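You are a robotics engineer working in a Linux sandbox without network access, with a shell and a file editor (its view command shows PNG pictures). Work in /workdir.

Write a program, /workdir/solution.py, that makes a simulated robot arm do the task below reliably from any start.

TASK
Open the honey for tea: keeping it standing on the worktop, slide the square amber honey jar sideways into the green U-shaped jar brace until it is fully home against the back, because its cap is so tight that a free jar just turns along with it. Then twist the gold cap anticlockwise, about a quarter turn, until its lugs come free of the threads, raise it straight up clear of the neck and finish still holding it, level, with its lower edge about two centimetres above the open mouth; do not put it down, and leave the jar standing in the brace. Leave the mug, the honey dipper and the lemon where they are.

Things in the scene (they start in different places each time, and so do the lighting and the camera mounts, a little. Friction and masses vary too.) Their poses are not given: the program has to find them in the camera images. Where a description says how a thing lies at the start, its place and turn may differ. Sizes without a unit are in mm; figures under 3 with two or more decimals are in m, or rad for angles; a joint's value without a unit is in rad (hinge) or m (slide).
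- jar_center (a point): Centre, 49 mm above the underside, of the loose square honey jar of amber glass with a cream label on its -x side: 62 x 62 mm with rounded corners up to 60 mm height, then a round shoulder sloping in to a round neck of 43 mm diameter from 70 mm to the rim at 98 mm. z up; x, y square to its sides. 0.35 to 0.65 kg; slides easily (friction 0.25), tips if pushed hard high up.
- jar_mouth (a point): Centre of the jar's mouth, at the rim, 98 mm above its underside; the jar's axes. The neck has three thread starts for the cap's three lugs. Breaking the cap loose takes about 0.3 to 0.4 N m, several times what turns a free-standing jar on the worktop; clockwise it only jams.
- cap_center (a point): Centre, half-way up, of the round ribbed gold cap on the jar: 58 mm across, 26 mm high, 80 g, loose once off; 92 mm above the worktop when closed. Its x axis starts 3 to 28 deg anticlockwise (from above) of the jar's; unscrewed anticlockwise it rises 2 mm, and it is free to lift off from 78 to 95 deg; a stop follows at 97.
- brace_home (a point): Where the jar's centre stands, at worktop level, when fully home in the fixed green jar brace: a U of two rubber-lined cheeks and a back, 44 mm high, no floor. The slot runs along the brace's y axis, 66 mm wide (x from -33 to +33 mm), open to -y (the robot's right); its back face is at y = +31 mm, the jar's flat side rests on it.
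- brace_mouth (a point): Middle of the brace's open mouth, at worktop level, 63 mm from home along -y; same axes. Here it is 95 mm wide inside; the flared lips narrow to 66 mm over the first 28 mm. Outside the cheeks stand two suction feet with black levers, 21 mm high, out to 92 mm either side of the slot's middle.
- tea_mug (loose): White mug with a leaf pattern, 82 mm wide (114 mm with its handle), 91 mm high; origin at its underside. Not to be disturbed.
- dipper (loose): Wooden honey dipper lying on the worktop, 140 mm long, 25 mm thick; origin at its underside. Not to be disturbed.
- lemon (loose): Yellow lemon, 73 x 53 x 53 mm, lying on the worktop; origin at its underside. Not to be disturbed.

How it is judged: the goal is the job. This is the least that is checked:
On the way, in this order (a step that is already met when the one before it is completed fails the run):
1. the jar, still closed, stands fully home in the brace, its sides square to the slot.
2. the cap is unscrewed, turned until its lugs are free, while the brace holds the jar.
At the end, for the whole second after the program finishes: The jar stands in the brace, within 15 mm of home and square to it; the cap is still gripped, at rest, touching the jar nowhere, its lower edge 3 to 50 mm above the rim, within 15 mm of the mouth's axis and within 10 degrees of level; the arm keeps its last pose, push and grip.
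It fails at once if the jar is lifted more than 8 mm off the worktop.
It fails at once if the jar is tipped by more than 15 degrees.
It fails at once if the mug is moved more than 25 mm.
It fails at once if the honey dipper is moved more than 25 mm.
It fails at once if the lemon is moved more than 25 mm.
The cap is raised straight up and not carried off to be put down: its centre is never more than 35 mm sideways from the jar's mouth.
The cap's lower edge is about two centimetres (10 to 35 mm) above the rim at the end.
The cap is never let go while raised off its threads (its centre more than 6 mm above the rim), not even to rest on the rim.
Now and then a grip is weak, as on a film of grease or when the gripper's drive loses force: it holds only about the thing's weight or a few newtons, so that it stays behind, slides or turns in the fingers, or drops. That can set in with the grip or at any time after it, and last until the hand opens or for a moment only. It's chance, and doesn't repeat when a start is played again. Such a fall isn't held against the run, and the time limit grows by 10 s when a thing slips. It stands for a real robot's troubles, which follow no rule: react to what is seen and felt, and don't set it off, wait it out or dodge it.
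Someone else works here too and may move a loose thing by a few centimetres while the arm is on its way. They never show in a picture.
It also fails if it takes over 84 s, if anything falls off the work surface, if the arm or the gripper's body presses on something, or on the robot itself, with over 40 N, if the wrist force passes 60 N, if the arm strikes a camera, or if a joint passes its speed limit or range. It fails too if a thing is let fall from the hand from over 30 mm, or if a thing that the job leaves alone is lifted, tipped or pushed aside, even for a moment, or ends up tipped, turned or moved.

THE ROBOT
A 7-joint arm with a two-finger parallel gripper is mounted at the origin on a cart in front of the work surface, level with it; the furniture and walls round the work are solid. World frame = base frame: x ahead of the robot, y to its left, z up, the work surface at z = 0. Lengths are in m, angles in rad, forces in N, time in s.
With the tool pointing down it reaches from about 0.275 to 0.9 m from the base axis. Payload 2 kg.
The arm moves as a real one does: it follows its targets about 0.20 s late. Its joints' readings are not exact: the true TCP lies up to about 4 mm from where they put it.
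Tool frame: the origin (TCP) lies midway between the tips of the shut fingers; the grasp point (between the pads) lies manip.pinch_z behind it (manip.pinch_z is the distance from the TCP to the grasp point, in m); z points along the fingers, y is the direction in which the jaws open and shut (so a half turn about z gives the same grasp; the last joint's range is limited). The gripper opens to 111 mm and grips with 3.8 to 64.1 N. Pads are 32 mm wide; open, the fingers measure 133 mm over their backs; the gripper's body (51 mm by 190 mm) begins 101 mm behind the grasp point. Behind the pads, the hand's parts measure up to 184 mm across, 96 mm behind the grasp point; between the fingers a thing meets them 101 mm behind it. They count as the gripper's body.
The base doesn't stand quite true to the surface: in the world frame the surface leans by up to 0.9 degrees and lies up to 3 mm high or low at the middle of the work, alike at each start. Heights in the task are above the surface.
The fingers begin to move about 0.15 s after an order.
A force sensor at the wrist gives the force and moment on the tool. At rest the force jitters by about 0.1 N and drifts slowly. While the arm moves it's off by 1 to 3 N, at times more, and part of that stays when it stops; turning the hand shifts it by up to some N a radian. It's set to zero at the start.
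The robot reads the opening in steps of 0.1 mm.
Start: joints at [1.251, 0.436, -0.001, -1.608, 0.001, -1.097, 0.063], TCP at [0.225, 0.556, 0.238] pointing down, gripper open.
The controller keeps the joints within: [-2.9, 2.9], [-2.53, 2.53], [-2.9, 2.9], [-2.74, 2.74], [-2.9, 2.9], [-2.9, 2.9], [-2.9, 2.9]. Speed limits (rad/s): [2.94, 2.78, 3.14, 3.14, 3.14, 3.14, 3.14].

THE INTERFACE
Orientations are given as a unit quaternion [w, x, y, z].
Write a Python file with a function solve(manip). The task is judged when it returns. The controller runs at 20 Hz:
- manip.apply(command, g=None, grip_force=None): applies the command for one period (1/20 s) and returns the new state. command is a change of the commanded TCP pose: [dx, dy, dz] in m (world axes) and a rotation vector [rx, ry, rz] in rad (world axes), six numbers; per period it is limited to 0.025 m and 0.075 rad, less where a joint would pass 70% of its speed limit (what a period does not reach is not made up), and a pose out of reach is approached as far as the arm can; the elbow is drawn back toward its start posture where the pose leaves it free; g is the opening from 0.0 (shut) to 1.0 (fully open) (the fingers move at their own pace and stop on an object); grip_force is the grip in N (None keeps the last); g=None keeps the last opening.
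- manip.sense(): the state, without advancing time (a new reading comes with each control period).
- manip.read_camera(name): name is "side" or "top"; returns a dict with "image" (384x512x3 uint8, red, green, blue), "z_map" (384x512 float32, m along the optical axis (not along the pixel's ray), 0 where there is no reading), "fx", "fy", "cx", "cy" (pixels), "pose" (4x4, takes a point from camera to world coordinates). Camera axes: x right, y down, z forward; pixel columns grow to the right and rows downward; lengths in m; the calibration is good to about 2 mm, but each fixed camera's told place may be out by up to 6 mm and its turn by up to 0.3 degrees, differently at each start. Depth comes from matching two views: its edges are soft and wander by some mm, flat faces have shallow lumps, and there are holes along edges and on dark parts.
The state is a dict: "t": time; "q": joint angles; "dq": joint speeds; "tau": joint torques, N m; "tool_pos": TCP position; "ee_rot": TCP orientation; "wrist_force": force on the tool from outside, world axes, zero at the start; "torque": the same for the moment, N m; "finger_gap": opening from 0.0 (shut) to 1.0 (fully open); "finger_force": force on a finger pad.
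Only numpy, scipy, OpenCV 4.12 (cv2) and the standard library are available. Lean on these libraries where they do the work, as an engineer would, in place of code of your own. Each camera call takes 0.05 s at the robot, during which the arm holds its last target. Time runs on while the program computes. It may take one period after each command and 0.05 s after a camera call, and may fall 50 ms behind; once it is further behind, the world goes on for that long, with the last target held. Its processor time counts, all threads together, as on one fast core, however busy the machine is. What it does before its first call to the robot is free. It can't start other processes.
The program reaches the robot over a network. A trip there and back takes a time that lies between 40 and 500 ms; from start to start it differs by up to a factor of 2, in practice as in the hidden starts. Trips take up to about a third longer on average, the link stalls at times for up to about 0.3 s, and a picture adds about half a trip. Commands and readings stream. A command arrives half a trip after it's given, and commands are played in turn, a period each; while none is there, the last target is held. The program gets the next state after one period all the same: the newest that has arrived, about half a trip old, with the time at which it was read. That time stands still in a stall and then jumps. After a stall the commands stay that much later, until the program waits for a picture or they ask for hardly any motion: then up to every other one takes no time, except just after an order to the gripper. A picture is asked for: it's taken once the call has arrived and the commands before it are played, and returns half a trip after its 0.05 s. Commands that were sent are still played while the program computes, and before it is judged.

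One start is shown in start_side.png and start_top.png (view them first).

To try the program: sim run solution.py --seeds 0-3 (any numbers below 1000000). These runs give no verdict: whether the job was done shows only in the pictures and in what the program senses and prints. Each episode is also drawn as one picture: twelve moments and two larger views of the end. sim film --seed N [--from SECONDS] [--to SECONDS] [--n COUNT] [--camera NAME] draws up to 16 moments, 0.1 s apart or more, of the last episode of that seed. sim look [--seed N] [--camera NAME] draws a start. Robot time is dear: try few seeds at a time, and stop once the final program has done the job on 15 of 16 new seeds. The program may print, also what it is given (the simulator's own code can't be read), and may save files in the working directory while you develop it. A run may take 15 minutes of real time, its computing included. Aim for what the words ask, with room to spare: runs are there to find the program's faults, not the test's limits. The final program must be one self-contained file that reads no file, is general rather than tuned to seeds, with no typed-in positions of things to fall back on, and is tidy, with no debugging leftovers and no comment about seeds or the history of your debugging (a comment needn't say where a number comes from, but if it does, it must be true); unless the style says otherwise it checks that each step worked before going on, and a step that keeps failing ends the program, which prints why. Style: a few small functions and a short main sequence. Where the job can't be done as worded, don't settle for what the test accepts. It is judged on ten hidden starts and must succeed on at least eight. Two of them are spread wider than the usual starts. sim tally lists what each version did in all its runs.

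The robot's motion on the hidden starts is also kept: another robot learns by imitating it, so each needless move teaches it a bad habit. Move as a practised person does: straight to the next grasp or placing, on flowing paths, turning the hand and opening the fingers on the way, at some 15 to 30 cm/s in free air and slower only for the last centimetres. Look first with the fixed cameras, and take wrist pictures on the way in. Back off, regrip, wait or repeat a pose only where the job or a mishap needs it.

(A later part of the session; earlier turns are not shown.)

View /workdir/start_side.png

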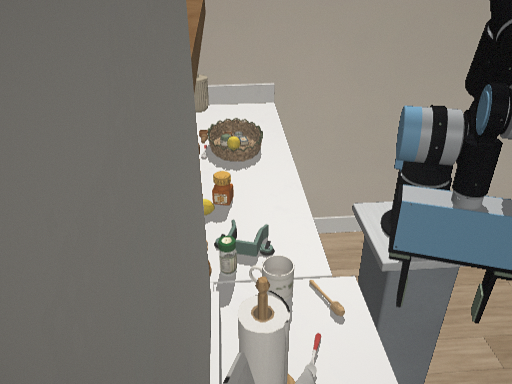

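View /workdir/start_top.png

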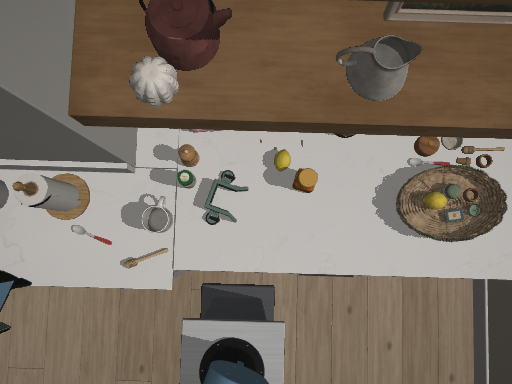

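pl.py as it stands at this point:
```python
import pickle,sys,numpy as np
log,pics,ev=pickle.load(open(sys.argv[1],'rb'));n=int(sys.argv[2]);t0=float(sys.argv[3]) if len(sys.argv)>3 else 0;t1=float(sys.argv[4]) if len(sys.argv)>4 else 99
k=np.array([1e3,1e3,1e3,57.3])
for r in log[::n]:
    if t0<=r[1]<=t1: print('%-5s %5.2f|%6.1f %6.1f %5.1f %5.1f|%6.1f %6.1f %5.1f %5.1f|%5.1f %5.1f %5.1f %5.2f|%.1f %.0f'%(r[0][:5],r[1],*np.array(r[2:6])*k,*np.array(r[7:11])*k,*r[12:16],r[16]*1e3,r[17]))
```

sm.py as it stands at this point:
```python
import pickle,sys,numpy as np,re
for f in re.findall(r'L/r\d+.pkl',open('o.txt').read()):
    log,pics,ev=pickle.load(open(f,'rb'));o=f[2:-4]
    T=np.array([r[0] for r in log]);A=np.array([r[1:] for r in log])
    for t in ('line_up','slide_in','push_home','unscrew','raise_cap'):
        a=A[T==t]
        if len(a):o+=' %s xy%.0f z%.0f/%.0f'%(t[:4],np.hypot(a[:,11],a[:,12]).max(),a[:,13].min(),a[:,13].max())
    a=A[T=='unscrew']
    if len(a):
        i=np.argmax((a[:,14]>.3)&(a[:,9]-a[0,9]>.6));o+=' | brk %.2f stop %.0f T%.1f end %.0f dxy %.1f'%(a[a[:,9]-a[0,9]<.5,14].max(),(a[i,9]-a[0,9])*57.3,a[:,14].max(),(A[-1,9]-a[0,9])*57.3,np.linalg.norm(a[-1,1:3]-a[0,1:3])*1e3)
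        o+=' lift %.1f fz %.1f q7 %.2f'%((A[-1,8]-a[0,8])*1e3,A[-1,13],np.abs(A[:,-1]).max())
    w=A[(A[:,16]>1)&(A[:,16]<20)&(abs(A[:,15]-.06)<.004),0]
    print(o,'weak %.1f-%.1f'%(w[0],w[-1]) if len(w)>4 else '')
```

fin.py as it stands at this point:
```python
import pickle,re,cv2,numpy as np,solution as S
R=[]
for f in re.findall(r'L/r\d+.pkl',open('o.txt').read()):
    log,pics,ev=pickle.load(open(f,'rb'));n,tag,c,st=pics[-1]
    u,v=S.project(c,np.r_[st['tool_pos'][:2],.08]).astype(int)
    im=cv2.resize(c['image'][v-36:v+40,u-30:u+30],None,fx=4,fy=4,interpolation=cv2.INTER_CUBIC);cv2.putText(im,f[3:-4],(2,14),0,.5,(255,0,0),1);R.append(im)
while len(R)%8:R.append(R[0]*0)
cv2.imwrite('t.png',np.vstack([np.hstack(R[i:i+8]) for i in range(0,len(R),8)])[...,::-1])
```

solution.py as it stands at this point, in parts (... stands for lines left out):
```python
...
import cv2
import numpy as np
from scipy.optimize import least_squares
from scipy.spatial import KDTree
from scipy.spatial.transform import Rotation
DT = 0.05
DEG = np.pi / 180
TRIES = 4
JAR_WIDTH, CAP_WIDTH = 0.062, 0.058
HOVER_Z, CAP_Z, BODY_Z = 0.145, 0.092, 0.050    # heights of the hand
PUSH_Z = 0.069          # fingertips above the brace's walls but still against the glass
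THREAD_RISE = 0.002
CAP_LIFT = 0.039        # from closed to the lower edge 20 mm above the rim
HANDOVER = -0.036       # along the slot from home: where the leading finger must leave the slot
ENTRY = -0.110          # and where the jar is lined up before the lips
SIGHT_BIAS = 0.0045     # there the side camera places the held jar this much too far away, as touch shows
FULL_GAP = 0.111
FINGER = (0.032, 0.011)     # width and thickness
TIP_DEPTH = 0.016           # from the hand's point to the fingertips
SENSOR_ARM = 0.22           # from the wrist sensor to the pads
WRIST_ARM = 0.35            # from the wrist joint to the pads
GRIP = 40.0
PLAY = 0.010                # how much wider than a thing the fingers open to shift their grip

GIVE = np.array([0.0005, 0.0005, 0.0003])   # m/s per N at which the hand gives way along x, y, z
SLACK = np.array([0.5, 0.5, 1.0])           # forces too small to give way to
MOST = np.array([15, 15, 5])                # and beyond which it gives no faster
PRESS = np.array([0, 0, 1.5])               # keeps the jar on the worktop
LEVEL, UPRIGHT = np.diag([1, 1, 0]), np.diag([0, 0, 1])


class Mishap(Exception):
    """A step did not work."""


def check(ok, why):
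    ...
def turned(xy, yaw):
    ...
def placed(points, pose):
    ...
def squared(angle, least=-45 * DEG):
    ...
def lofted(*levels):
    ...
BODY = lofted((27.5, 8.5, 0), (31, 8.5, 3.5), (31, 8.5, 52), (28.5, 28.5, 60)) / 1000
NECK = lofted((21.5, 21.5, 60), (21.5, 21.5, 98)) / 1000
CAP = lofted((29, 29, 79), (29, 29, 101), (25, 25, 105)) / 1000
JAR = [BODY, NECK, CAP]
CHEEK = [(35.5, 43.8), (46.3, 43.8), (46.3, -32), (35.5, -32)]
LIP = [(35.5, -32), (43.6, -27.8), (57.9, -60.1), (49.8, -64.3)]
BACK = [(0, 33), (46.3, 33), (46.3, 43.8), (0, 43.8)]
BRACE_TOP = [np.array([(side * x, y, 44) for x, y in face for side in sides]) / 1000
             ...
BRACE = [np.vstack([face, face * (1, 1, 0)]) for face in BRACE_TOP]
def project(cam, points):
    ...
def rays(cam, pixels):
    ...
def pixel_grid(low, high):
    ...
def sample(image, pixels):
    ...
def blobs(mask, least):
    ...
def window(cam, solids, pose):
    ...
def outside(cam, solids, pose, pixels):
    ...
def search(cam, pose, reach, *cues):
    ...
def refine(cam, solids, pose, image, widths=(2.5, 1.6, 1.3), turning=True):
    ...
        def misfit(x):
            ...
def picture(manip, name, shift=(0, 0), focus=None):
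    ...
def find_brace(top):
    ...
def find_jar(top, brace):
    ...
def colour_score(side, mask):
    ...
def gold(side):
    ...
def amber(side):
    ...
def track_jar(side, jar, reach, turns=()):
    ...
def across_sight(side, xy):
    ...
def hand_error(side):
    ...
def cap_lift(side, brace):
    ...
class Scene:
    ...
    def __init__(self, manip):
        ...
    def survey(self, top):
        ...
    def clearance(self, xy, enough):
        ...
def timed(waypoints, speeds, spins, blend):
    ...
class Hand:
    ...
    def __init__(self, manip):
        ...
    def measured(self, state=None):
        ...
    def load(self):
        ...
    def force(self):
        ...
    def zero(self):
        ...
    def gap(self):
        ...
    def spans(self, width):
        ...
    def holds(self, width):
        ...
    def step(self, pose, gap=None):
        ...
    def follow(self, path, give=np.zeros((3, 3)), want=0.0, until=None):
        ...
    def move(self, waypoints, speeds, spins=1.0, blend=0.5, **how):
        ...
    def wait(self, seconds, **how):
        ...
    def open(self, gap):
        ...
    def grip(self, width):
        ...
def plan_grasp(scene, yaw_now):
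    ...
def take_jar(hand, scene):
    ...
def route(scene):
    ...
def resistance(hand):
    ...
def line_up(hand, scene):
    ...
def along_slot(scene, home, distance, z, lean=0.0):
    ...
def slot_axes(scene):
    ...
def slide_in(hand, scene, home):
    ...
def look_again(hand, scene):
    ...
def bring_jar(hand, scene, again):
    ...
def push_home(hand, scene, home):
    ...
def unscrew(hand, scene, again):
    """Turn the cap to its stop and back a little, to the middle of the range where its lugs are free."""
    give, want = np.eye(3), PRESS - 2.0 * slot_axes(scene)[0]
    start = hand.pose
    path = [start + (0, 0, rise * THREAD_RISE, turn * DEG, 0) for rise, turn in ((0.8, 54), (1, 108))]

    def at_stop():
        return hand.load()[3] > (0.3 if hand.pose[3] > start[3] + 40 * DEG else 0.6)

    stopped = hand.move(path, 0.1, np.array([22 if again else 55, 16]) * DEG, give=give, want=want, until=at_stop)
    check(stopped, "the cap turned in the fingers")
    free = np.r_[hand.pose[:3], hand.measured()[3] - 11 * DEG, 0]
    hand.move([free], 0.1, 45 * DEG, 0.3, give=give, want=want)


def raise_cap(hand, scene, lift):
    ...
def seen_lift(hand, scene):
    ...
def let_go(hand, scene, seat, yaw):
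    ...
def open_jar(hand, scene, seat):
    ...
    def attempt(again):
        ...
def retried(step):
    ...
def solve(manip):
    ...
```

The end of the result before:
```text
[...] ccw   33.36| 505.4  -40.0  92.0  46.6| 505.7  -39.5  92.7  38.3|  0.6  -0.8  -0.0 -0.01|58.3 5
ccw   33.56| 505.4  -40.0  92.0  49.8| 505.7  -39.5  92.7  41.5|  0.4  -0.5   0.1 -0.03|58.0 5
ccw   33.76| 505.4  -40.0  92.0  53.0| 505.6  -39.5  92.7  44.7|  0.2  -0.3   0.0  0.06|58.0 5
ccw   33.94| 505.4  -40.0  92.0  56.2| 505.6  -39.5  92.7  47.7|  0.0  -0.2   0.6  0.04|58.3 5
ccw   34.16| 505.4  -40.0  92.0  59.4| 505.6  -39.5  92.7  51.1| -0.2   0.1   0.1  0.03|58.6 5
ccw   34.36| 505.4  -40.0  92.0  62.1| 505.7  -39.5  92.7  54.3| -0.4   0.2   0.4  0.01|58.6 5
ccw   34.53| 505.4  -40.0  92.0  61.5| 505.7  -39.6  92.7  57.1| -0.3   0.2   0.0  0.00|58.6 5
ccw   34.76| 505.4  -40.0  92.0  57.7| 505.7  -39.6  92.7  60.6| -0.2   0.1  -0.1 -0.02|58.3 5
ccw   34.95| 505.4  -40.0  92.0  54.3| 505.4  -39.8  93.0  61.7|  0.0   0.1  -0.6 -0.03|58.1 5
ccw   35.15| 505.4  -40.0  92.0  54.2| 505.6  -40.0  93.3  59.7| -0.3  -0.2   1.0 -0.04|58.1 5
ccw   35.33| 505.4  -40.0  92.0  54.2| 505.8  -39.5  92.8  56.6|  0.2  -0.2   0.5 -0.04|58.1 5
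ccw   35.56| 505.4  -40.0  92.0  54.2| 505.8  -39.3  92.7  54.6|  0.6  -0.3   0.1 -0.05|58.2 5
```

```bash
cd /workdir && sim run dev.py --seeds 40 | tee o2.txt | tail -8; python pl.py $(grep -o 'L/r[0-9]*.pkl' o2.txt|head -1) 3 14.5 99 | cut -c1-12,38-
```

```text
seed 40: ran (36.63 s, 0.22 s of it while the program computed)
  peaks (forces smoothed over 0.04 s; joint_speed as a share of its limit): {'wrist_N': 12.85, 'joint_speed': 0.25}
  printed:
    The jar is open and the cap is held above it.
    0.0 find_brace [496.5 -43.8 -18. ] | 0.0 find_jar [ 523.7 -299.2   50.1] | 0.0 track_jar [5.6 6.6 0. ] | 0.0 plan_grasp -40 0.0 100 | 4.4 track_jar [-0.1 -0.2  0. ] | 4.4 hand_error [-9.4 -0.2] | 8.2 track_jar [ 0.3 -9.4  0. ] | 8.2 hand_error [-8.6  0.3] | 8.2 line_up [9.4, 7.4, -2.4] | 14.7 push_home [-0.   0.2]
    L/r3267.pkl
seed 40 drawn, picture: /workdir/pics/film_103_40.png
1 run
push_ 14.50|| 507.5  -34.2  69.9 -17.9|  0.3  -2.4  -1.9 -0.06|72.1 1
push_ 14.65|| 505.5  -35.2  74.5 -18.0| -0.1  -0.1  -0.3 -0.00|72.0 0
grip  14.80|| 506.1  -36.2  85.5 -18.0| -0.0  -0.0   0.8 -0.00|72.0 0
grip  14.96|| 506.6  -37.5  92.1 -18.0| -0.1  -0.0   0.7 -0.01|72.0 0
grip  15.10|| 505.8  -38.3  92.5 -18.0|  0.3   1.5  -1.9  0.00|57.6 40
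cw    15.25|| 505.7  -38.5  92.5 -18.0|  0.7   1.2  -2.2  0.00|57.6 40
cw    15.41|| 505.5  -38.6  92.5 -18.1|  0.7   1.3  -2.1  0.00|57.6 40
cw    15.55|| 505.5  -38.6  92.5 -18.2|  0.3   1.2  -2.4 -0.01|57.6 40
cw    15.70|| 505.5  -38.6  92.7 -18.9| -0.0   0.2  -4.7 -0.01|57.6 40
cw    15.86|| 505.6  -38.8  92.9 -19.9|  0.2  -0.3  -5.3 -0.02|57.6 40
cw    16.01|| 505.8  -38.8  92.7 -20.8|  0.1  -2.2  -3.6 -0.12|57.6 40
cw    16.15|| 505.9  -38.8  92.7 -21.8| -0.4  -2.7  -1.0 -0.12|57.6 40
cw    16.31|| 505.9  -38.8  92.6 -23.0| -0.7  -3.4   1.8 -0.13|57.6 40
cw    16.46|| 506.0  -38.9  92.5 -24.0| -0.9  -3.8   3.4 -0.12|57.6 40
cw    16.61|| 506.0  -38.9  92.4 -25.1| -0.9  -4.0   4.4 -0.12|57.6 40
cw    16.76|| 506.0  -39.0  92.3 -26.1| -0.6  -4.0   4.4 -0.12|57.6 40
cw    16.90|| 505.9  -39.0  92.3 -27.1| -0.2  -3.6   3.6 -0.12|57.6 40
cw    17.06|| 505.8  -39.1  92.3 -28.2|  0.3  -2.9   1.7 -0.13|57.6 40
cw    17.21|| 505.8  -39.1  92.3 -29.3|  0.9  -1.8  -0.8 -0.14|57.6 40
cw    17.35|| 505.8  -39.4  92.4 -30.2|  1.4  -2.2  -1.9 -0.12|57.6 40
cw    17.51|| 505.8  -39.9  92.5 -31.4|  1.9  -2.7  -3.2 -0.13|57.6 40
cw    17.66|| 505.7  -40.0  92.5 -32.4|  1.9  -2.3  -4.1 -0.14|57.6 40
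cw    17.80|| 505.6  -40.0  92.5 -33.4|  1.7  -1.8  -3.8 -0.16|57.6 40
cw    17.95|| 505.7  -40.1  92.4 -34.5|  1.4  -1.3  -3.7 -0.16|57.6 40
cw    18.10|| 505.7  -40.3  92.3 -35.5|  1.0  -0.9  -3.0 -0.16|57.6 40
cw    18.24|| 505.8  -40.4  92.3 -36.5|  0.7  -0.6  -2.4 -0.17|57.6 40
cw    18.41|| 505.9  -40.5  92.2 -37.7|  0.3  -0.4  -1.2 -0.16|57.6 40
cw    18.56|| 506.0  -40.6  92.1 -38.7|  0.2  -0.3  -0.9 -0.15|57.6 40
cw    18.69|| 506.1  -40.7  92.1 -39.6|  0.1  -0.5  -0.5 -0.14|57.6 40
cw    18.86|| 506.1  -40.7  92.0 -40.8|  0.1  -0.7  -0.2 -0.15|57.6 40
cw    19.00|| 506.2  -40.8  92.0 -41.8|  0.1  -0.9  -0.6 -0.15|57.6 40
cw    19.14|| 506.2  -40.8  92.0 -42.8|  0.1  -1.1  -0.2 -0.16|57.6 40
cw    19.30|| 506.2  -40.8  92.0 -43.9|  0.1  -1.4  -0.4 -0.15|57.6 40
cw    19.46|| 506.2  -40.8  91.9 -45.0|  0.2  -1.5  -0.8 -0.17|57.6 40
cw    19.61|| 506.2  -40.9  91.9 -46.0|  0.2  -1.7  -0.9 -0.26|57.6 40
cw    19.72|| 506.2  -40.9  91.9 -46.8|  0.3  -2.2  -1.3 -0.36|57.6 40
relax 19.91|| 506.1  -41.2  91.9 -48.1|  0.0  -3.4  -2.0 -0.51|57.6 40
relax 20.04|| 505.9  -41.4  91.9 -48.9| -0.3  -4.2  -2.1 -0.64|57.6 40
relax 20.21|| 506.0  -41.5  91.8 -49.1| -2.0  -4.7   3.9 -0.57|57.6 40
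relax 20.34|| 506.0  -41.4  91.8 -48.4| -1.7  -5.3   4.4 -0.29|57.6 40
relax 20.51|| 506.0  -41.3  91.8 -47.4| -1.6  -5.1   3.6 -0.12|57.6 40
relax 20.65|| 506.1  -41.1  91.8 -46.4| -1.3  -4.6   2.6 -0.04|57.6 40
relax 20.81|| 506.2  -40.8  91.9 -45.5| -0.7  -3.5   0.9  0.00|57.6 40
relax 20.96|| 506.4  -40.8  91.9 -45.0| -0.0  -2.9   0.1  0.00|57.6 40
open  21.11|| 506.5  -40.7  91.9 -44.8|  0.5  -2.3  -1.0  0.00|57.6 40
open  21.26|| 506.4  -40.7  91.9 -44.8|  0.9  -1.8  -1.7  0.02|57.6 40
open  21.39|| 506.3  -40.7  91.9 -44.8| -0.2   0.0   0.3  0.00|60.9 0
open  21.54|| 506.3  -40.6  91.9 -44.8| -0.0   0.0   0.1 -0.01|69.6 0
open  21.71|| 506.2  -40.9  92.0 -44.8| -0.0   0.0   0.0 -0.00|70.0 0
open  21.82|| 506.1  -41.0  91.9 -44.8|  0.0   0.0  -0.0 -0.00|70.0 0
open  22.00|| 506.1  -41.0  91.9 -44.8| -0.0  -0.0  -0.1 -0.01|70.0 0
open  22.16|| 506.0  -41.1  92.0 -44.8| -0.0   0.0   0.0 -0.01|70.0 0
open  22.31|| 506.0  -41.1  92.0 -44.8| -0.0  -0.0  -0.1 -0.00|70.0 0
open  22.45|| 506.0  -41.0  91.9 -44.8| -0.0   0.0   0.0 -0.00|70.0 0
open  22.61|| 506.1  -41.1  92.0 -44.8| -0.0  -0.0  -0.1 -0.01|70.0 0
open  22.75|| 506.1  -41.1  92.0 -44.8| -0.0  -0.0  -0.2 -0.01|70.0 0
open  22.90|| 506.1  -41.1  92.0 -44.8| -0.0  -0.0  -0.0 -0.01|70.0 0
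open  23.06|| 506.1  -41.1  92.0 -44.8| -0.0  -0.0  -0.0 -0.00|70.0 0
open  23.21|| 506.2  -41.1  92.0 -44.8| -0.0  -0.0  -0.0 -0.01|70.0 0
open  23.35|| 506.1  -41.1  92.0 -44.8| -0.0   0.0  -0.1 -0.01|70.0 0
open  23.50|| 506.1  -41.1  92.0 -44.8|  0.0  -0.0  -0.1 -0.01|70.0 0
open  23.63|| 506.2  -41.1  92.0 -44.8| -0.1   0.0   0.0 -0.01|70.0 0
open  23.81|| 506.2  -41.1  92.0 -44.8| -0.0   0.0  -0.0 -0.01|70.0 0
open  23.96|| 506.2  -41.1  92.0 -44.8| -0.0   0.0  -0.1 -0.01|70.0 0
open  24.11|| 506.2  -41.1  92.0 -44.8| -0.0   0.0  -0.0  0.00|70.0 0
open  24.25|| 506.2  -41.1  92.0 -44.8| -0.0   0.0   0.0  0.00|70.0 0
open  24.41|| 506.2  -41.1  92.0 -44.8| -0.0   0.0  -0.0 -0.01|70.0 0
open  24.56|| 506.2  -41.1  92.0 -44.8| -0.0  -0.1  -0.1 -0.01|70.0 0
open  24.70|| 506.2  -41.1  92.0 -44.8| -0.0  -0.0   0.0 -0.01|70.0 0
open  24.86|| 506.2  -41.1  92.0 -44.8| -0.0  -0.1  -0.1 -0.00|60.2 0
open  24.98|| 506.3  -41.0  92.0 -44.8|  0.1   0.0   0.0 -0.05|57.6 40
ccw   25.16|| 506.2  -41.0  92.0 -44.8|  0.1   0.1  -0.1  0.02|57.8 11
ccw   25.31|| 506.2  -41.0  92.0 -44.8|  0.2   0.2   0.1  0.03|57.8 10
ccw   25.45|| 506.2  -41.1  92.0 -44.3|  0.3   0.0   0.2  0.03|57.8 10
ccw   25.59|| 506.1  -41.0  92.0 -43.2|  0.1   0.0   0.4  0.03|57.8 10
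ccw   25.76|| 506.1  -41.1  92.0 -41.7|  0.1   0.1   0.0  0.03|57.8 10
ccw   25.90|| 506.1  -41.1  92.0 -40.3| -0.0   0.0   0.3  0.03|57.8 10
ccw   26.06|| 506.1  -41.1  92.0 -38.7| -0.1   0.0   0.7  0.03|57.8 10
ccw   26.20|| 506.1  -41.1  92.0 -37.3| -0.1  -0.0   0.3  0.02|57.8 10
ccw   26.35|| 506.0  -41.1  91.9 -35.8| -0.2  -0.0   0.4  0.08|57.8 10
ccw   26.51|| 506.1  -41.1  92.0 -34.2| -0.3   0.1   0.9  0.09|57.8 10
ccw   26.66|| 506.2  -41.0  92.0 -32.7| -0.2   0.3   0.7  0.08|57.8 10
ccw   26.81|| 506.2  -41.0  92.0 -31.2| -0.2   0.5   1.0  0.08|57.8 10
ccw   26.96|| 506.2  -41.0  92.0 -29.7| -0.1   0.7   0.9  0.07|57.8 10
ccw   27.10|| 506.3  -41.0  92.0 -28.3|  0.0   0.8   0.8  0.07|57.8 10
ccw   27.25|| 506.3  -41.0  92.0 -26.8|  0.1   0.8   1.2  0.08|57.8 10
ccw   27.41|| 506.3  -41.0  92.0 -25.2|  0.1   0.7   0.7  0.07|57.8 10
ccw   27.54|| 506.2  -41.1  92.0 -23.8|  0.1   0.7   1.3  0.07|57.8 10
ccw   27.71|| 506.2  -41.1  92.0 -22.2|  0.2   0.6   1.0  0.07|57.8 10
ccw   27.84|| 506.1  -41.1  92.0 -20.8|  0.1   0.4   1.5  0.06|57.8 10
ccw   28.01|| 506.1  -41.0  92.0 -19.2|  0.1   0.4   0.9  0.06|57.8 10
ccw   28.16|| 506.1  -41.0  92.0 -17.7|  0.0   0.4   0.8  0.06|57.8 10
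ccw   28.29|| 506.1  -41.0  92.0 -16.3| -0.0   0.4   0.8  0.06|57.8 10
ccw   28.45|| 506.1  -41.0  92.0 -14.8| -0.1   0.3   0.8  0.06|57.8 10
ccw   28.60|| 506.1  -41.0  92.0 -13.3| -0.2   0.3   1.1  0.05|57.8 10
ccw   28.75|| 506.1  -41.0  92.0 -11.8| -0.2   0.3   1.1  0.06|57.8 10
ccw   28.90|| 506.1  -41.0  92.0 -10.5| -0.2   0.5   0.8  0.06|57.8 10
ccw   29.05|| 506.1  -41.0  92.0  -9.7| -0.1   0.5   0.8  0.05|57.8 10
ccw   29.18|| 506.1  -41.0  92.0  -8.7| -0.1   0.3   1.2  0.05|57.8 10
ccw   29.35|| 506.2  -41.0  92.0  -6.5| -0.2  -0.2   0.6  0.05|57.8 10
ccw   29.51|| 506.2  -40.9  92.0  -4.0| -0.1   0.3   0.9  0.05|57.8 10
ccw   29.66|| 506.2  -40.9  92.1  -1.6| -0.1   0.4   1.2  0.05|57.8 10
ccw   29.81|| 506.2  -41.0  92.0   0.8| -0.1   0.3   1.2  0.04|57.8 10
ccw   29.88|| 506.2  -41.0  92.0   1.8| -0.1   0.3   1.3  0.05|57.8 10
ccw   29.88|| 506.2  -41.0  92.0   1.8| -0.1   0.3   1.3  0.05|57.8 10
ccw   30.24|| 506.2  -41.0  92.1   6.8| -0.1   0.3   0.8  0.04|57.8 10
ccw   30.41|| 506.2  -41.0  92.0   8.4| -0.1  -0.0   0.8  0.03|57.8 10
ccw   30.55|| 506.1  -41.0  92.0  10.4| -0.1   0.1   1.1  0.04|57.8 10
ccw   30.71|| 506.1  -41.0  92.1  12.8| -0.1   0.3   1.0  0.04|57.8 10
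ccw   30.86|| 506.1  -41.0  92.1  15.2| -0.1   0.3   0.5  0.03|57.8 10
ccw   30.98|| 506.2  -41.0  92.1  17.1| -0.1   0.2   0.9  0.03|57.8 10
ccw   31.15|| 506.1  -41.0  92.1  19.9| -0.1   0.2   1.1  0.03|57.8 10
ccw   31.29|| 506.1  -41.0  92.1  22.1| -0.2   0.2   1.1  0.02|57.8 10
ccw   31.45|| 506.1  -41.0  92.1  24.7| -0.2   0.2   1.5  0.02|57.8 10
ccw   31.58|| 506.1  -41.0  92.1  26.8| -0.1   0.2   1.1  0.02|57.8 10
ccw   31.75|| 506.2  -41.0  92.1  29.5| -0.1   0.1   1.1  0.02|57.8 10
ccw   31.91|| 506.2  -41.0  92.1  32.0| -0.2   0.1   0.9  0.02|57.8 10
ccw   32.05|| 506.2  -41.0  92.1  34.3| -0.1   0.1   0.8  0.02|57.8 10
ccw   32.20|| 506.2  -41.0  92.1  36.7| -0.1   0.1   1.2  0.02|57.8 10
ccw   32.36|| 506.2  -41.0  92.1  39.2|  0.0   0.0   1.3  0.02|57.8 10
ccw   32.51|| 506.2  -41.0  92.1  41.6|  0.0   0.0   1.3  0.01|57.8 10
ccw   32.65|| 506.2  -41.0  92.1  43.9|  0.1   0.0   0.9  0.01|57.8 10
ccw   32.80|| 506.2  -41.0  92.1  46.3|  0.0   0.0   1.0  0.01|57.8 10
ccw   32.95|| 506.2  -41.0  92.1  48.7|  0.1   0.0   1.0  0.01|57.8 10
ccw   33.11|| 506.2  -41.0  92.2  51.2|  0.0   0.0   1.2  0.01|57.8 10
ccw   33.26|| 506.2  -41.0  92.2  53.6|  0.0   0.1   0.7  0.01|57.8 10
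ccw   33.41|| 506.3  -41.0  92.2  56.0|  0.1   0.0   1.2  0.01|57.8 10
ccw   33.56|| 506.2  -41.0  92.1  58.4| -0.3   0.5   0.9  0.02|57.8 10
ccw   33.68|| 505.8  -40.7  92.0  60.4| -1.2   1.3   0.7  0.05|57.8 10
ccw   33.83|| 505.5  -40.7  92.0  62.6| -1.9   1.3   0.1  0.09|57.8 10
ccw   34.01|| 505.5  -41.0  92.0  65.6| -2.4   1.1   0.3  0.09|58.2 10
ccw   34.16|| 505.7  -41.0  92.1  68.0| -2.1   0.9   0.0  0.07|58.3 10
ccw   34.29|| 505.7  -41.0  92.1  69.5| -1.6   0.6   0.1  0.05|58.5 10
ccw   34.46|| 505.9  -41.3  92.8  69.6| -0.9   0.5  -0.6  0.03|58.5 10
ccw   34.56|| 506.3  -41.4  93.1  68.4| -0.7  -0.3  -0.9  0.01|58.5 10
ccw   34.76|| 506.4  -40.8  92.5  65.0| -0.0  -0.2   0.5  0.01|58.5 10
ccw   34.91|| 506.1  -40.5  92.2  63.1| -0.7   0.2   0.1  0.05|58.1 10
```

```bash
cd /workdir && grep -A1 '^seed 4[0-3]:' o.txt | grep seed; grep -o 'L/r[0-9]*.pkl' o.txt | head -4; cat > x6.py <<'E'

def _solve(manip):
    hand=Hand(manip);scene=Scene(manip)
    over,gap=plan_grasp(scene,hand.pose[3]);over[3:]=(-0.6,0)
    hand.step(hand.pose,.1);hand.move([over],.3,blend=.7)
    side=picture(manip,'side',scene.shift_at_jar,scene.jar);hand.zero()
    over[:2]-=hand_error(side)
    hand.move([np.r_[over[:2],CAP_Z,over[3:]]],.08);hand.wait(.4);hand.zero()
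    TAG[0]='grip';hand.grip(CAP_WIDTH)
    w=np.array([0,0,20]);hand.wait(2,give=np.eye(3),want=w)
    TAG[0]='ccw';hand.move([hand.pose+(0,0,0,110*DEG,0)],.1,18*DEG,give=np.eye(3),want=w)
    hand.wait(.5);look_again(hand,scene)
E
python mkdev.py x6.py;sim run dev.py --seeds 43 | tee o2.txt | tail -8; python pl.py $(grep -o 'L/r[0-9]*.pkl' o2.txt|head -1) 3 6 16 | cut -c1-12,38-; python pl.py L/r2797.pkl 2 14 20 | grep unscr| cut -c1-12,38-
```

```text
seed 40: ran (22.61 s, 0.23 s of it while the program computed)
seed 41: ran (22.59 s, 0.21 s of it while the program computed)
seed 42: ran (21.71 s, 0.24 s of it while the program computed)
seed 43: ran (21.37 s, 0.25 s of it while the program computed)
L/r2792.pkl
L/r2796.pkl
L/r2794.pkl
L/r2797.pkl
seed 43: ran (20.71 s, 0.34 s of it while the program computed)
  peaks (forces smoothed over 0.04 s; joint_speed as a share of its limit): {'wrist_N': 20.74, 'joint_speed': 0.49}
  printed:
    0.0 find_brace [ 507.3 -160.1   11.4] | 0.0 find_jar [ 401.3 -344.9   -1.9] | 0.0 track_jar [-8.2 -1.1  0. ] | 0.0 plan_grasp -2 0.0 100 | 4.4 hand_error [-1.2  0.1] | 18.9 find_jar [ 403.3 -343.8   51.6]
    L/r3315.pkl
seed 43 drawn, picture: /workdir/pics/film_104_43.png
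1 run
start  6.00|| 402.5 -344.5  93.5 -34.4| -0.1   0.1  -0.4 -0.01|100.0 0
start  6.15|| 402.5 -344.4  92.2 -34.4| -0.0   0.1  -0.3 -0.01|100.0 0
grip   6.28|| 402.7 -344.5  92.5 -34.4| -0.1  -0.0   0.2  0.00|100.0 0
grip   6.44|| 402.8 -344.5  92.8 -34.4| -0.1  -0.1   0.3  0.01|100.0 0
grip   6.58|| 402.8 -344.5  92.7 -34.4| -0.1  -0.0   0.2  0.01|79.9 0
grip   6.75|| 402.6 -344.8  92.8 -34.4| -0.4  -0.6   0.5 -0.01|57.7 40
grip   6.90|| 402.6 -344.8  92.8 -34.4| -0.7  -1.0   0.5 -0.01|57.7 40
grip   7.05|| 402.6 -344.7  92.8 -34.4| -0.9  -1.2   0.9 -0.01|57.7 40
grip   7.19|| 402.7 -344.8  92.7 -34.4| -1.2  -1.1   2.7 -0.00|57.7 40
grip   7.34|| 402.7 -344.8  92.7 -34.4| -1.5  -0.7   5.4 -0.00|57.7 40
grip   7.50|| 402.8 -344.8  92.6 -34.4| -1.6  -0.2   8.0 -0.00|57.7 40
grip   7.65|| 402.8 -344.8  92.6 -34.4| -1.5   0.3   9.6 -0.01|57.7 40
grip   7.80|| 402.9 -344.8  92.6 -34.4| -1.4   0.6  10.9  0.00|57.7 40
grip   7.95|| 403.0 -344.8  92.5 -34.4| -1.4   0.9  12.3  0.01|57.7 40
grip   8.10|| 403.0 -344.9  92.5 -34.4| -1.4   1.1  13.3  0.00|57.7 40
grip   8.25|| 403.0 -344.9  92.4 -34.4| -1.3   1.2  14.2  0.00|57.7 40
grip   8.40|| 403.0 -344.9  92.3 -34.4| -1.3   1.4  14.9  0.01|57.7 40
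grip   8.53|| 403.0 -344.9  92.2 -34.4| -1.3   1.5  15.7  0.01|57.7 40
grip   8.69|| 403.0 -344.9  92.1 -34.4| -1.3   1.5  16.5  0.00|57.7 40
ccw    8.85|| 403.0 -344.9  92.0 -34.4| -1.3   1.6  17.5  0.01|57.7 40
ccw    9.00|| 403.0 -344.9  91.9 -34.4| -1.3   1.6  17.9  0.00|57.7 40
ccw    9.15|| 403.1 -344.9  91.9 -34.3| -1.2   1.4  18.2  0.02|57.7 40
ccw    9.30|| 403.2 -345.0  91.9 -33.6| -1.2   1.0  18.5  0.05|57.7 40
ccw    9.44|| 403.2 -345.1  91.9 -32.0| -1.1   0.4  18.0  0.05|57.7 40
ccw    9.60|| 403.3 -345.2  91.9 -29.6| -0.9   0.2  17.6  0.05|57.7 40
ccw    9.74|| 403.3 -345.3  91.9 -27.2| -0.8   0.2  18.0  0.07|57.7 40
ccw    9.90|| 403.4 -345.4  91.9 -24.4| -0.5   0.1  18.1  0.06|57.7 40
ccw   10.05|| 403.5 -345.4  91.9 -21.7| -0.4   0.0  18.4  0.06|57.7 40
ccw   10.20|| 403.6 -345.5  91.9 -19.0| -0.3  -0.0  18.4  0.06|57.7 40
ccw   10.35|| 403.6 -345.5  91.9 -16.3| -0.2  -0.0  18.8  0.06|57.7 40
ccw   10.50|| 403.7 -345.6  91.9 -13.6| -0.1  -0.0  18.4  0.06|57.7 40
ccw   10.65|| 403.8 -345.6  91.9 -10.9| -0.0   0.1  18.4  0.06|57.7 40
ccw   10.80|| 403.9 -345.6  91.9  -8.2|  0.1  -0.0  18.5  0.06|57.7 40
ccw   10.95|| 403.9 -345.6  91.9  -5.5|  0.1   0.1  18.6  0.07|57.7 40
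ccw   11.10|| 403.8 -345.5  91.9  -2.8| -0.1   0.3  18.9  0.07|57.7 40
ccw   11.25|| 403.8 -345.5  91.8  -0.1| -0.1   0.4  19.3  0.07|57.7 40
ccw   11.40|| 403.8 -345.5  91.8   2.6| -0.2   0.5  19.6  0.07|57.7 40
ccw   11.55|| 403.8 -345.4  91.8   5.3| -0.0   0.7  19.1  0.06|57.7 40
ccw   11.70|| 403.9 -345.3  91.8   8.0|  0.1   0.8  19.7  0.07|57.7 40
ccw   11.84|| 403.9 -345.3  91.8  10.6|  0.2   0.9  19.2  0.08|57.7 40
ccw   11.99|| 404.0 -345.3  91.8  13.3|  0.2   0.9  18.9  0.08|57.7 40
ccw   12.13|| 404.0 -345.3  91.8  15.8| -0.0   0.7  19.2  0.09|57.7 40
ccw   12.30|| 403.8 -345.3  91.8  18.8| -0.8   0.9  19.7  0.15|57.7 40
ccw   12.44|| 403.4 -345.2  91.8  21.3| -1.8   1.1  21.2  0.17|57.7 40
ccw   12.60|| 403.4 -345.3  91.8  24.2| -1.2   0.6  19.9  0.16|57.7 40
ccw   12.75|| 403.4 -345.3  91.8  26.9| -0.7   0.2  19.4  0.17|57.7 40
ccw   12.89|| 403.5 -345.3  91.8  29.4| -0.6   0.2  19.6  0.18|57.7 40
ccw   13.04|| 403.5 -345.3  91.8  32.2| -0.5   0.2  19.4  0.17|57.7 40
ccw   13.20|| 403.5 -345.3  91.9  35.0| -0.5   0.1  19.6  0.19|57.7 40
ccw   13.34|| 403.5 -345.3  91.9  37.6| -0.5   0.1  19.8  0.18|57.7 40
ccw   13.50|| 403.5 -345.3  91.9  40.4| -0.5   0.1  19.9  0.19|57.7 40
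ccw   13.65|| 403.5 -345.4  91.9  43.1| -0.5   0.1  20.1  0.19|57.7 40
ccw   13.80|| 403.5 -345.4  91.9  45.8| -0.6   0.1  19.8  0.19|57.7 40
ccw   13.95|| 403.6 -345.4  91.9  48.5| -0.6   0.1  19.9  0.21|57.7 40
ccw   14.10|| 403.6 -345.4  91.9  51.2| -0.6   0.1  19.5  0.21|57.7 40
ccw   14.24|| 403.6 -345.4  91.9  53.8| -0.5  -0.0  20.0  0.20|57.7 40
ccw   14.40|| 403.6 -345.4  91.9  56.6| -0.5   0.0  19.9  0.21|57.7 40
ccw   14.54|| 403.6 -345.4  91.9  59.2| -0.6  -0.1  20.2  0.21|57.7 40
ccw   14.70|| 403.6 -345.4  91.9  62.0| -0.6  -0.0  19.9  0.22|57.7 40
ccw   14.85|| 403.6 -345.5  91.9  64.7| -0.6  -0.1  20.0  0.22|57.7 40
ccw   14.99|| 403.6 -345.5  91.9  67.3| -0.6  -0.1  20.0  0.23|57.7 40
ccw   15.14|| 403.6 -345.5  91.9  70.0| -0.6  -0.2  20.1  0.23|57.7 40
ccw   15.29|| 403.7 -345.5  91.9  72.5| -0.5  -0.1  20.0  0.23|57.7 40
ccw   15.45|| 403.7 -345.5  91.9  74.5| -0.2  -0.2  19.8  0.23|57.7 40
ccw   15.60|| 403.5 -345.5  92.2  75.3|  0.7  -0.6  17.0  0.21|57.7 40
ccw   15.75|| 403.5 -345.4  92.4  75.6|  0.7  -1.1  15.0  0.19|57.7 40
ccw   15.88|| 403.5 -345.4  92.4  75.7|  0.4  -0.8  16.0  0.21|57.7 40
unscr 14.91|| 509.5 -163.6  92.6  11.4|  1.0   0.8  -2.2  0.01|57.7 40
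unscr 15.00|| 509.4 -163.7  92.6  11.4|  1.0   0.9  -1.8  0.00|57.7 40
unscr 15.09|| 509.3 -163.9  92.6  11.4|  0.7   1.3  -2.1  0.01|57.7 40
unscr 15.21|| 509.2 -164.5  92.5  12.0| -0.4   1.0  -0.1  0.03|57.7 40
unscr 15.31|| 509.4 -164.5  92.5  13.8|  0.4  -0.2   0.8  0.04|57.7 40
unscr 15.38|| 509.5 -164.4  92.6  16.1|  0.2  -0.7   0.2  0.06|57.7 40
unscr 15.51|| 509.4 -164.3  92.7  21.3|  0.1  -0.6  -0.2  0.06|57.7 40
unscr 15.60|| 509.3 -164.1  92.9  25.9| -0.0  -0.1   0.5  0.05|57.7 40
unscr 15.70|| 509.3 -164.1  93.0  31.2|  0.1  -0.0   0.2  0.06|57.7 40
unscr 15.80|| 509.3 -164.1  93.2  36.6|  0.1   0.0   0.4  0.07|57.7 40
unscr 15.89|| 509.3 -164.0  93.3  41.6|  0.0   0.3   0.9  0.06|57.7 40
unscr 16.00|| 509.3 -163.9  93.6  47.5|  0.1   0.2   0.8  0.06|57.7 40
unscr 16.11|| 509.5 -163.9  93.8  53.4|  0.2  -0.1   0.8  0.06|57.7 40
unscr 16.19|| 509.6 -163.9  94.0  57.5|  0.2  -0.2   1.0  0.05|57.7 40
unscr 16.30|| 509.5 -163.9  94.1  62.1|  0.2  -0.2   0.6  0.06|57.7 40
unscr 16.37|| 509.5 -163.9  94.1  64.3|  0.2  -0.2   0.3  0.06|57.7 40
unscr 16.37|| 509.5 -163.9  94.1  64.3|  0.2  -0.2   0.3  0.06|57.7 40
unscr 16.59|| 509.6 -164.1  94.2  69.2|  0.8  -2.5  -0.4  0.16|57.7 40
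unscr 16.68|| 509.9 -164.2  94.2  70.1|  1.4  -3.6  -0.5  0.20|57.7 40
unscr 16.81|| 510.2 -164.0  94.3  71.3|  1.9  -5.0  -0.2  0.29|57.7 40
unscr 16.91|| 510.1 -164.0  94.4  72.6|  1.7  -7.1  -0.1  0.51|57.7 40
unscr 17.01|| 509.9 -164.2  94.4  74.0|  0.4  -8.6   1.4  0.75|57.7 40
unscr 17.11|| 509.9 -164.2  94.4  75.4|  0.1 -10.1   1.8  1.26|57.7 40
unscr 17.21|| 509.6 -164.0  94.3  76.9| -0.5  -5.4  -2.1  1.44|57.7 40
unscr 17.31|| 509.2 -163.7  94.3  77.5|  1.6  -5.9  -2.8  1.31|57.7 40
unscr 17.40|| 509.0 -163.8  94.5  76.8|  2.3  -4.4  -5.1  0.85|57.7 40
unscr 17.48|| 509.3 -163.8  94.6  75.0|  1.2  -2.3  -1.4  0.42|57.7 40
```

```bash
cd /workdir && python - <<'E'
exec(open('ed.py').read())
rep("((0.8, 54), (1, 108))","((0.8, 50), (1, 108))")
rep("[22 if again else 55, 16]","[22 if again else 55, 14]")
rep("LEVEL, UPRIGHT","LEVEL, UPRIGHT")
save()
E
cat > inj.py <<'E'

class Faulty:
    def __init__(s,m):s.m=m;s.on=False;s.done=False;s.n=0;s.z0=None
    def read_camera(s,n):return s.m.read_camera(n)
    def sense(s):return s.fake(s.m.sense())
    def fake(s,st):
        if s.on and MODE in('behind','grease'):st=dict(st,finger_gap=.0577/.111,finger_force=40.)
        return st
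    def apply(s,c,g=None,f=None):
        z=s.m.sense()['tool_pos'][2]
        if TAG[0]=='raise_cap' and s.z0 is None:s.z0=z
        if not s.done and (TAG[0]=='unscrew' if MODE=='grease' else s.z0 is not None and z-s.z0>=AT):s.on=s.done=True;EV.append('FAULT')
        if s.on and g:s.on=False
        if s.on:
            s.n+=1
            if MODE=='weak':f=3.8
            if MODE in('behind','grease'):g=.0615/.111
            if MODE=='drop':
                g=.0615/.111 if s.n<8 else 0.
                if s.n>=8:s.on=False
        return s.fake(s.m.apply(c,g,f))
_s2=_solve
_Scene=Scene
def Scene(m):
    s=_Scene(m);s.jar=s.jar+MOVE;return s
def _solve(m):_s2(Faulty(m))
E
t(){ (cat inj.py; echo "MODE='$2';AT=$3;MOVE=np.array($4)") > x7.py; python mkdev.py x7.py; sim run dev.py --seeds $1 >> o.txt; }
: > o.txt
t 32 weak .015 '[.025,-.018,.26]'
t 33 behind 0 '[-.02,.03,-.3]'
t 34 drop .022 '[0.0,-.04,.1]'
t 35 grease 0 '[-.035,0,0]'
grep -v -e drawn -e printed: -e ' run$' o.txt | sed 's/(forces.*limit)//; s/track_jar/tj/g;s/hand_error/he/g;s/  */ /g'; python sm.py; python fin.py
```

View /workdir/t.png

```text
seed 32: ran (30.42 s, 0.3 s of it while the program computed)
 peaks : {'wrist_N': 13.6, 'joint_speed': 0.28}
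 Trying again: the grip on the cap gave way.
 The jar is open and the cap is held above it.
 0.0 find_brace [ 483.7 -100.3 -8.1] | 0.0 find_jar [ 418.7 -264.4 42.1] | 0.0 tj [2.3 3.2 0. ] | 0.0 plan_grasp -33 0.0 100 | 4.2 tj [-25.7 17.9 0. ] | 4.2 tj [-25.2 17.2 -16.3] | 4.2 plan_grasp -49 0.0 100 | 4.7 he [-2.9 0.2] | 8.3 tj [10.8 4.8 0. ] | 8.3 he [-0.4 0. ] | 8.3 line_up [-5.4, -11.5, 6.6] | 15.2 push_home [ 0. -0.5] | FAULT | 21.0 cap_lift 40.0 | 21.7 cap_lift 41.0 | 24.7 cap_lift 2.0 | 28.5 cap_lift 40.0
 L/r3367.pkl
seed 33: ran (28.92 s, 0.33 s of it while the program computed)
 peaks : {'wrist_N': 14.31, 'joint_speed': 0.31}
 Trying again: the cap slid in the fingers.
 The jar is open and the cap is held above it.
 0.0 find_brace [490.2 48.2 -10.8] | 0.0 find_jar [ 429.6 -220.8 34.3] | 0.0 tj [-1.8 10.8 0. ] | 0.0 plan_grasp 17 0.0 100 | 3.9 tj [ 20.4 -28.2 0. ] | 3.9 tj [ 20. -30.2 18.3] | 3.9 plan_grasp 35 0.0 100 | 4.4 he [-3.9 0.6] | 8.3 tj [-0.1 -3.7 0. ] | 8.3 he [-0.7 0.1] | 8.3 line_up [4.4, -3.0, -3.3] | 15.2 push_home [0. 2.] | FAULT | 22.1 cap_lift 4.0 | 22.9 cap_lift 4.0 | 27.2 cap_lift 37.0
 L/r3389.pkl
seed 34: ran (28.32 s, 0.31 s of it while the program computed)
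 peaks : {'wrist_N': 15.79, 'joint_speed': 0.27}
 Trying again: the cap slid in the fingers.
 The jar is open and the cap is held above it.
 0.0 find_brace [422.6 44.5 4.1] | 0.0 find_jar [ 494.5 -373.4 67.1] | 0.0 tj [-4.2 7.6 0. ] | 0.0 plan_grasp -17 0.0 100 | 4.7 tj [-0. 39.5 0. ] | 4.7 tj [-0.1 39.4 -6.1] | 4.7 plan_grasp -23 0.0 100 | 5.3 he [-1.6 0.1] | 9.9 tj [ -1.4 -11.7 0. ] | 9.9 he [-2.7 0.3] | 9.9 line_up [5.6, 7.1, -1.4] | 16.1 push_home [ 0. -2.] | FAULT | 21.6 cap_lift 7.0 | 22.3 cap_lift 6.0 | 26.6 cap_lift 39.0
 L/r3412.pkl
seed 35: ran (41.98 s, 0.28 s of it while the program computed)
 peaks : {'wrist_N': 15.55, 'joint_speed': 0.29}
 Trying again: the cap turned in the fingers.
 Trying again: the cap turned in the fingers.
 The jar is open and the cap is held above it.
 0.0 find_brace [ 435.5 -106. 15.2] | 0.0 find_jar [ 479.1 -415.6 21.4] | 0.0 tj [-1.4 12.3 0. ] | 0.0 plan_grasp 21 0.0 100 | 4.6 tj [34.4 -4.4 0. ] | 4.6 tj [34.4 -4.3 -3.9] | 4.6 plan_grasp 17 0.0 100 | 5.1 he [-2.3 0.2] | 9.1 tj [-0.1 -2.4 0. ] | 9.1 he [-3.8 0.3] | 9.1 line_up [2.8, -3.8, -0.0] | 15.6 push_home [0. 0.8] | FAULT | 22.1 cap_lift 1.0 | 33.0 cap_lift 2.0 | 40.3 cap_lift 39.0
 L/r3436.pkl
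r3367 line xy3 z-7/1 slid xy4 z-5/9 push xy15 z-7/3 unsc xy9 z-4/4 rais xy3 z-1/0 | brk 0.07 stop 61 T0.7 end 50 dxy 1.1 lift 38.6 fz -1.0 q7 1.09 weak 15.7-25.0
r3389 line xy6 z-7/13 slid xy8 z-7/12 push xy15 z-3/7 unsc xy9 z-4/5 rais xy4 z-1/4 | brk 0.08 stop 77 T0.6 end 66 dxy 2.5 lift 38.9 fz -0.8 q7 1.16 
r3412 line xy4 z-6/16 slid xy3 z-2/14 push xy12 z-3/6 unsc xy8 z-4/3 rais xy5 z-2/4 | brk 0.05 stop 59 T1.3 end 48 dxy 1.1 lift 38.8 fz -1.0 q7 0.94 
r3436 line xy3 z-7/11 slid xy2 z0/6 push xy17 z-5/3 unsc xy12 z-5/3 rais xy3 z-2/-0 | brk 2.03 stop 0 T2.0 end -4 dxy 2.4 lift 38.9 fz -1.0 q7 2.30 weak 7.1-25.7
```

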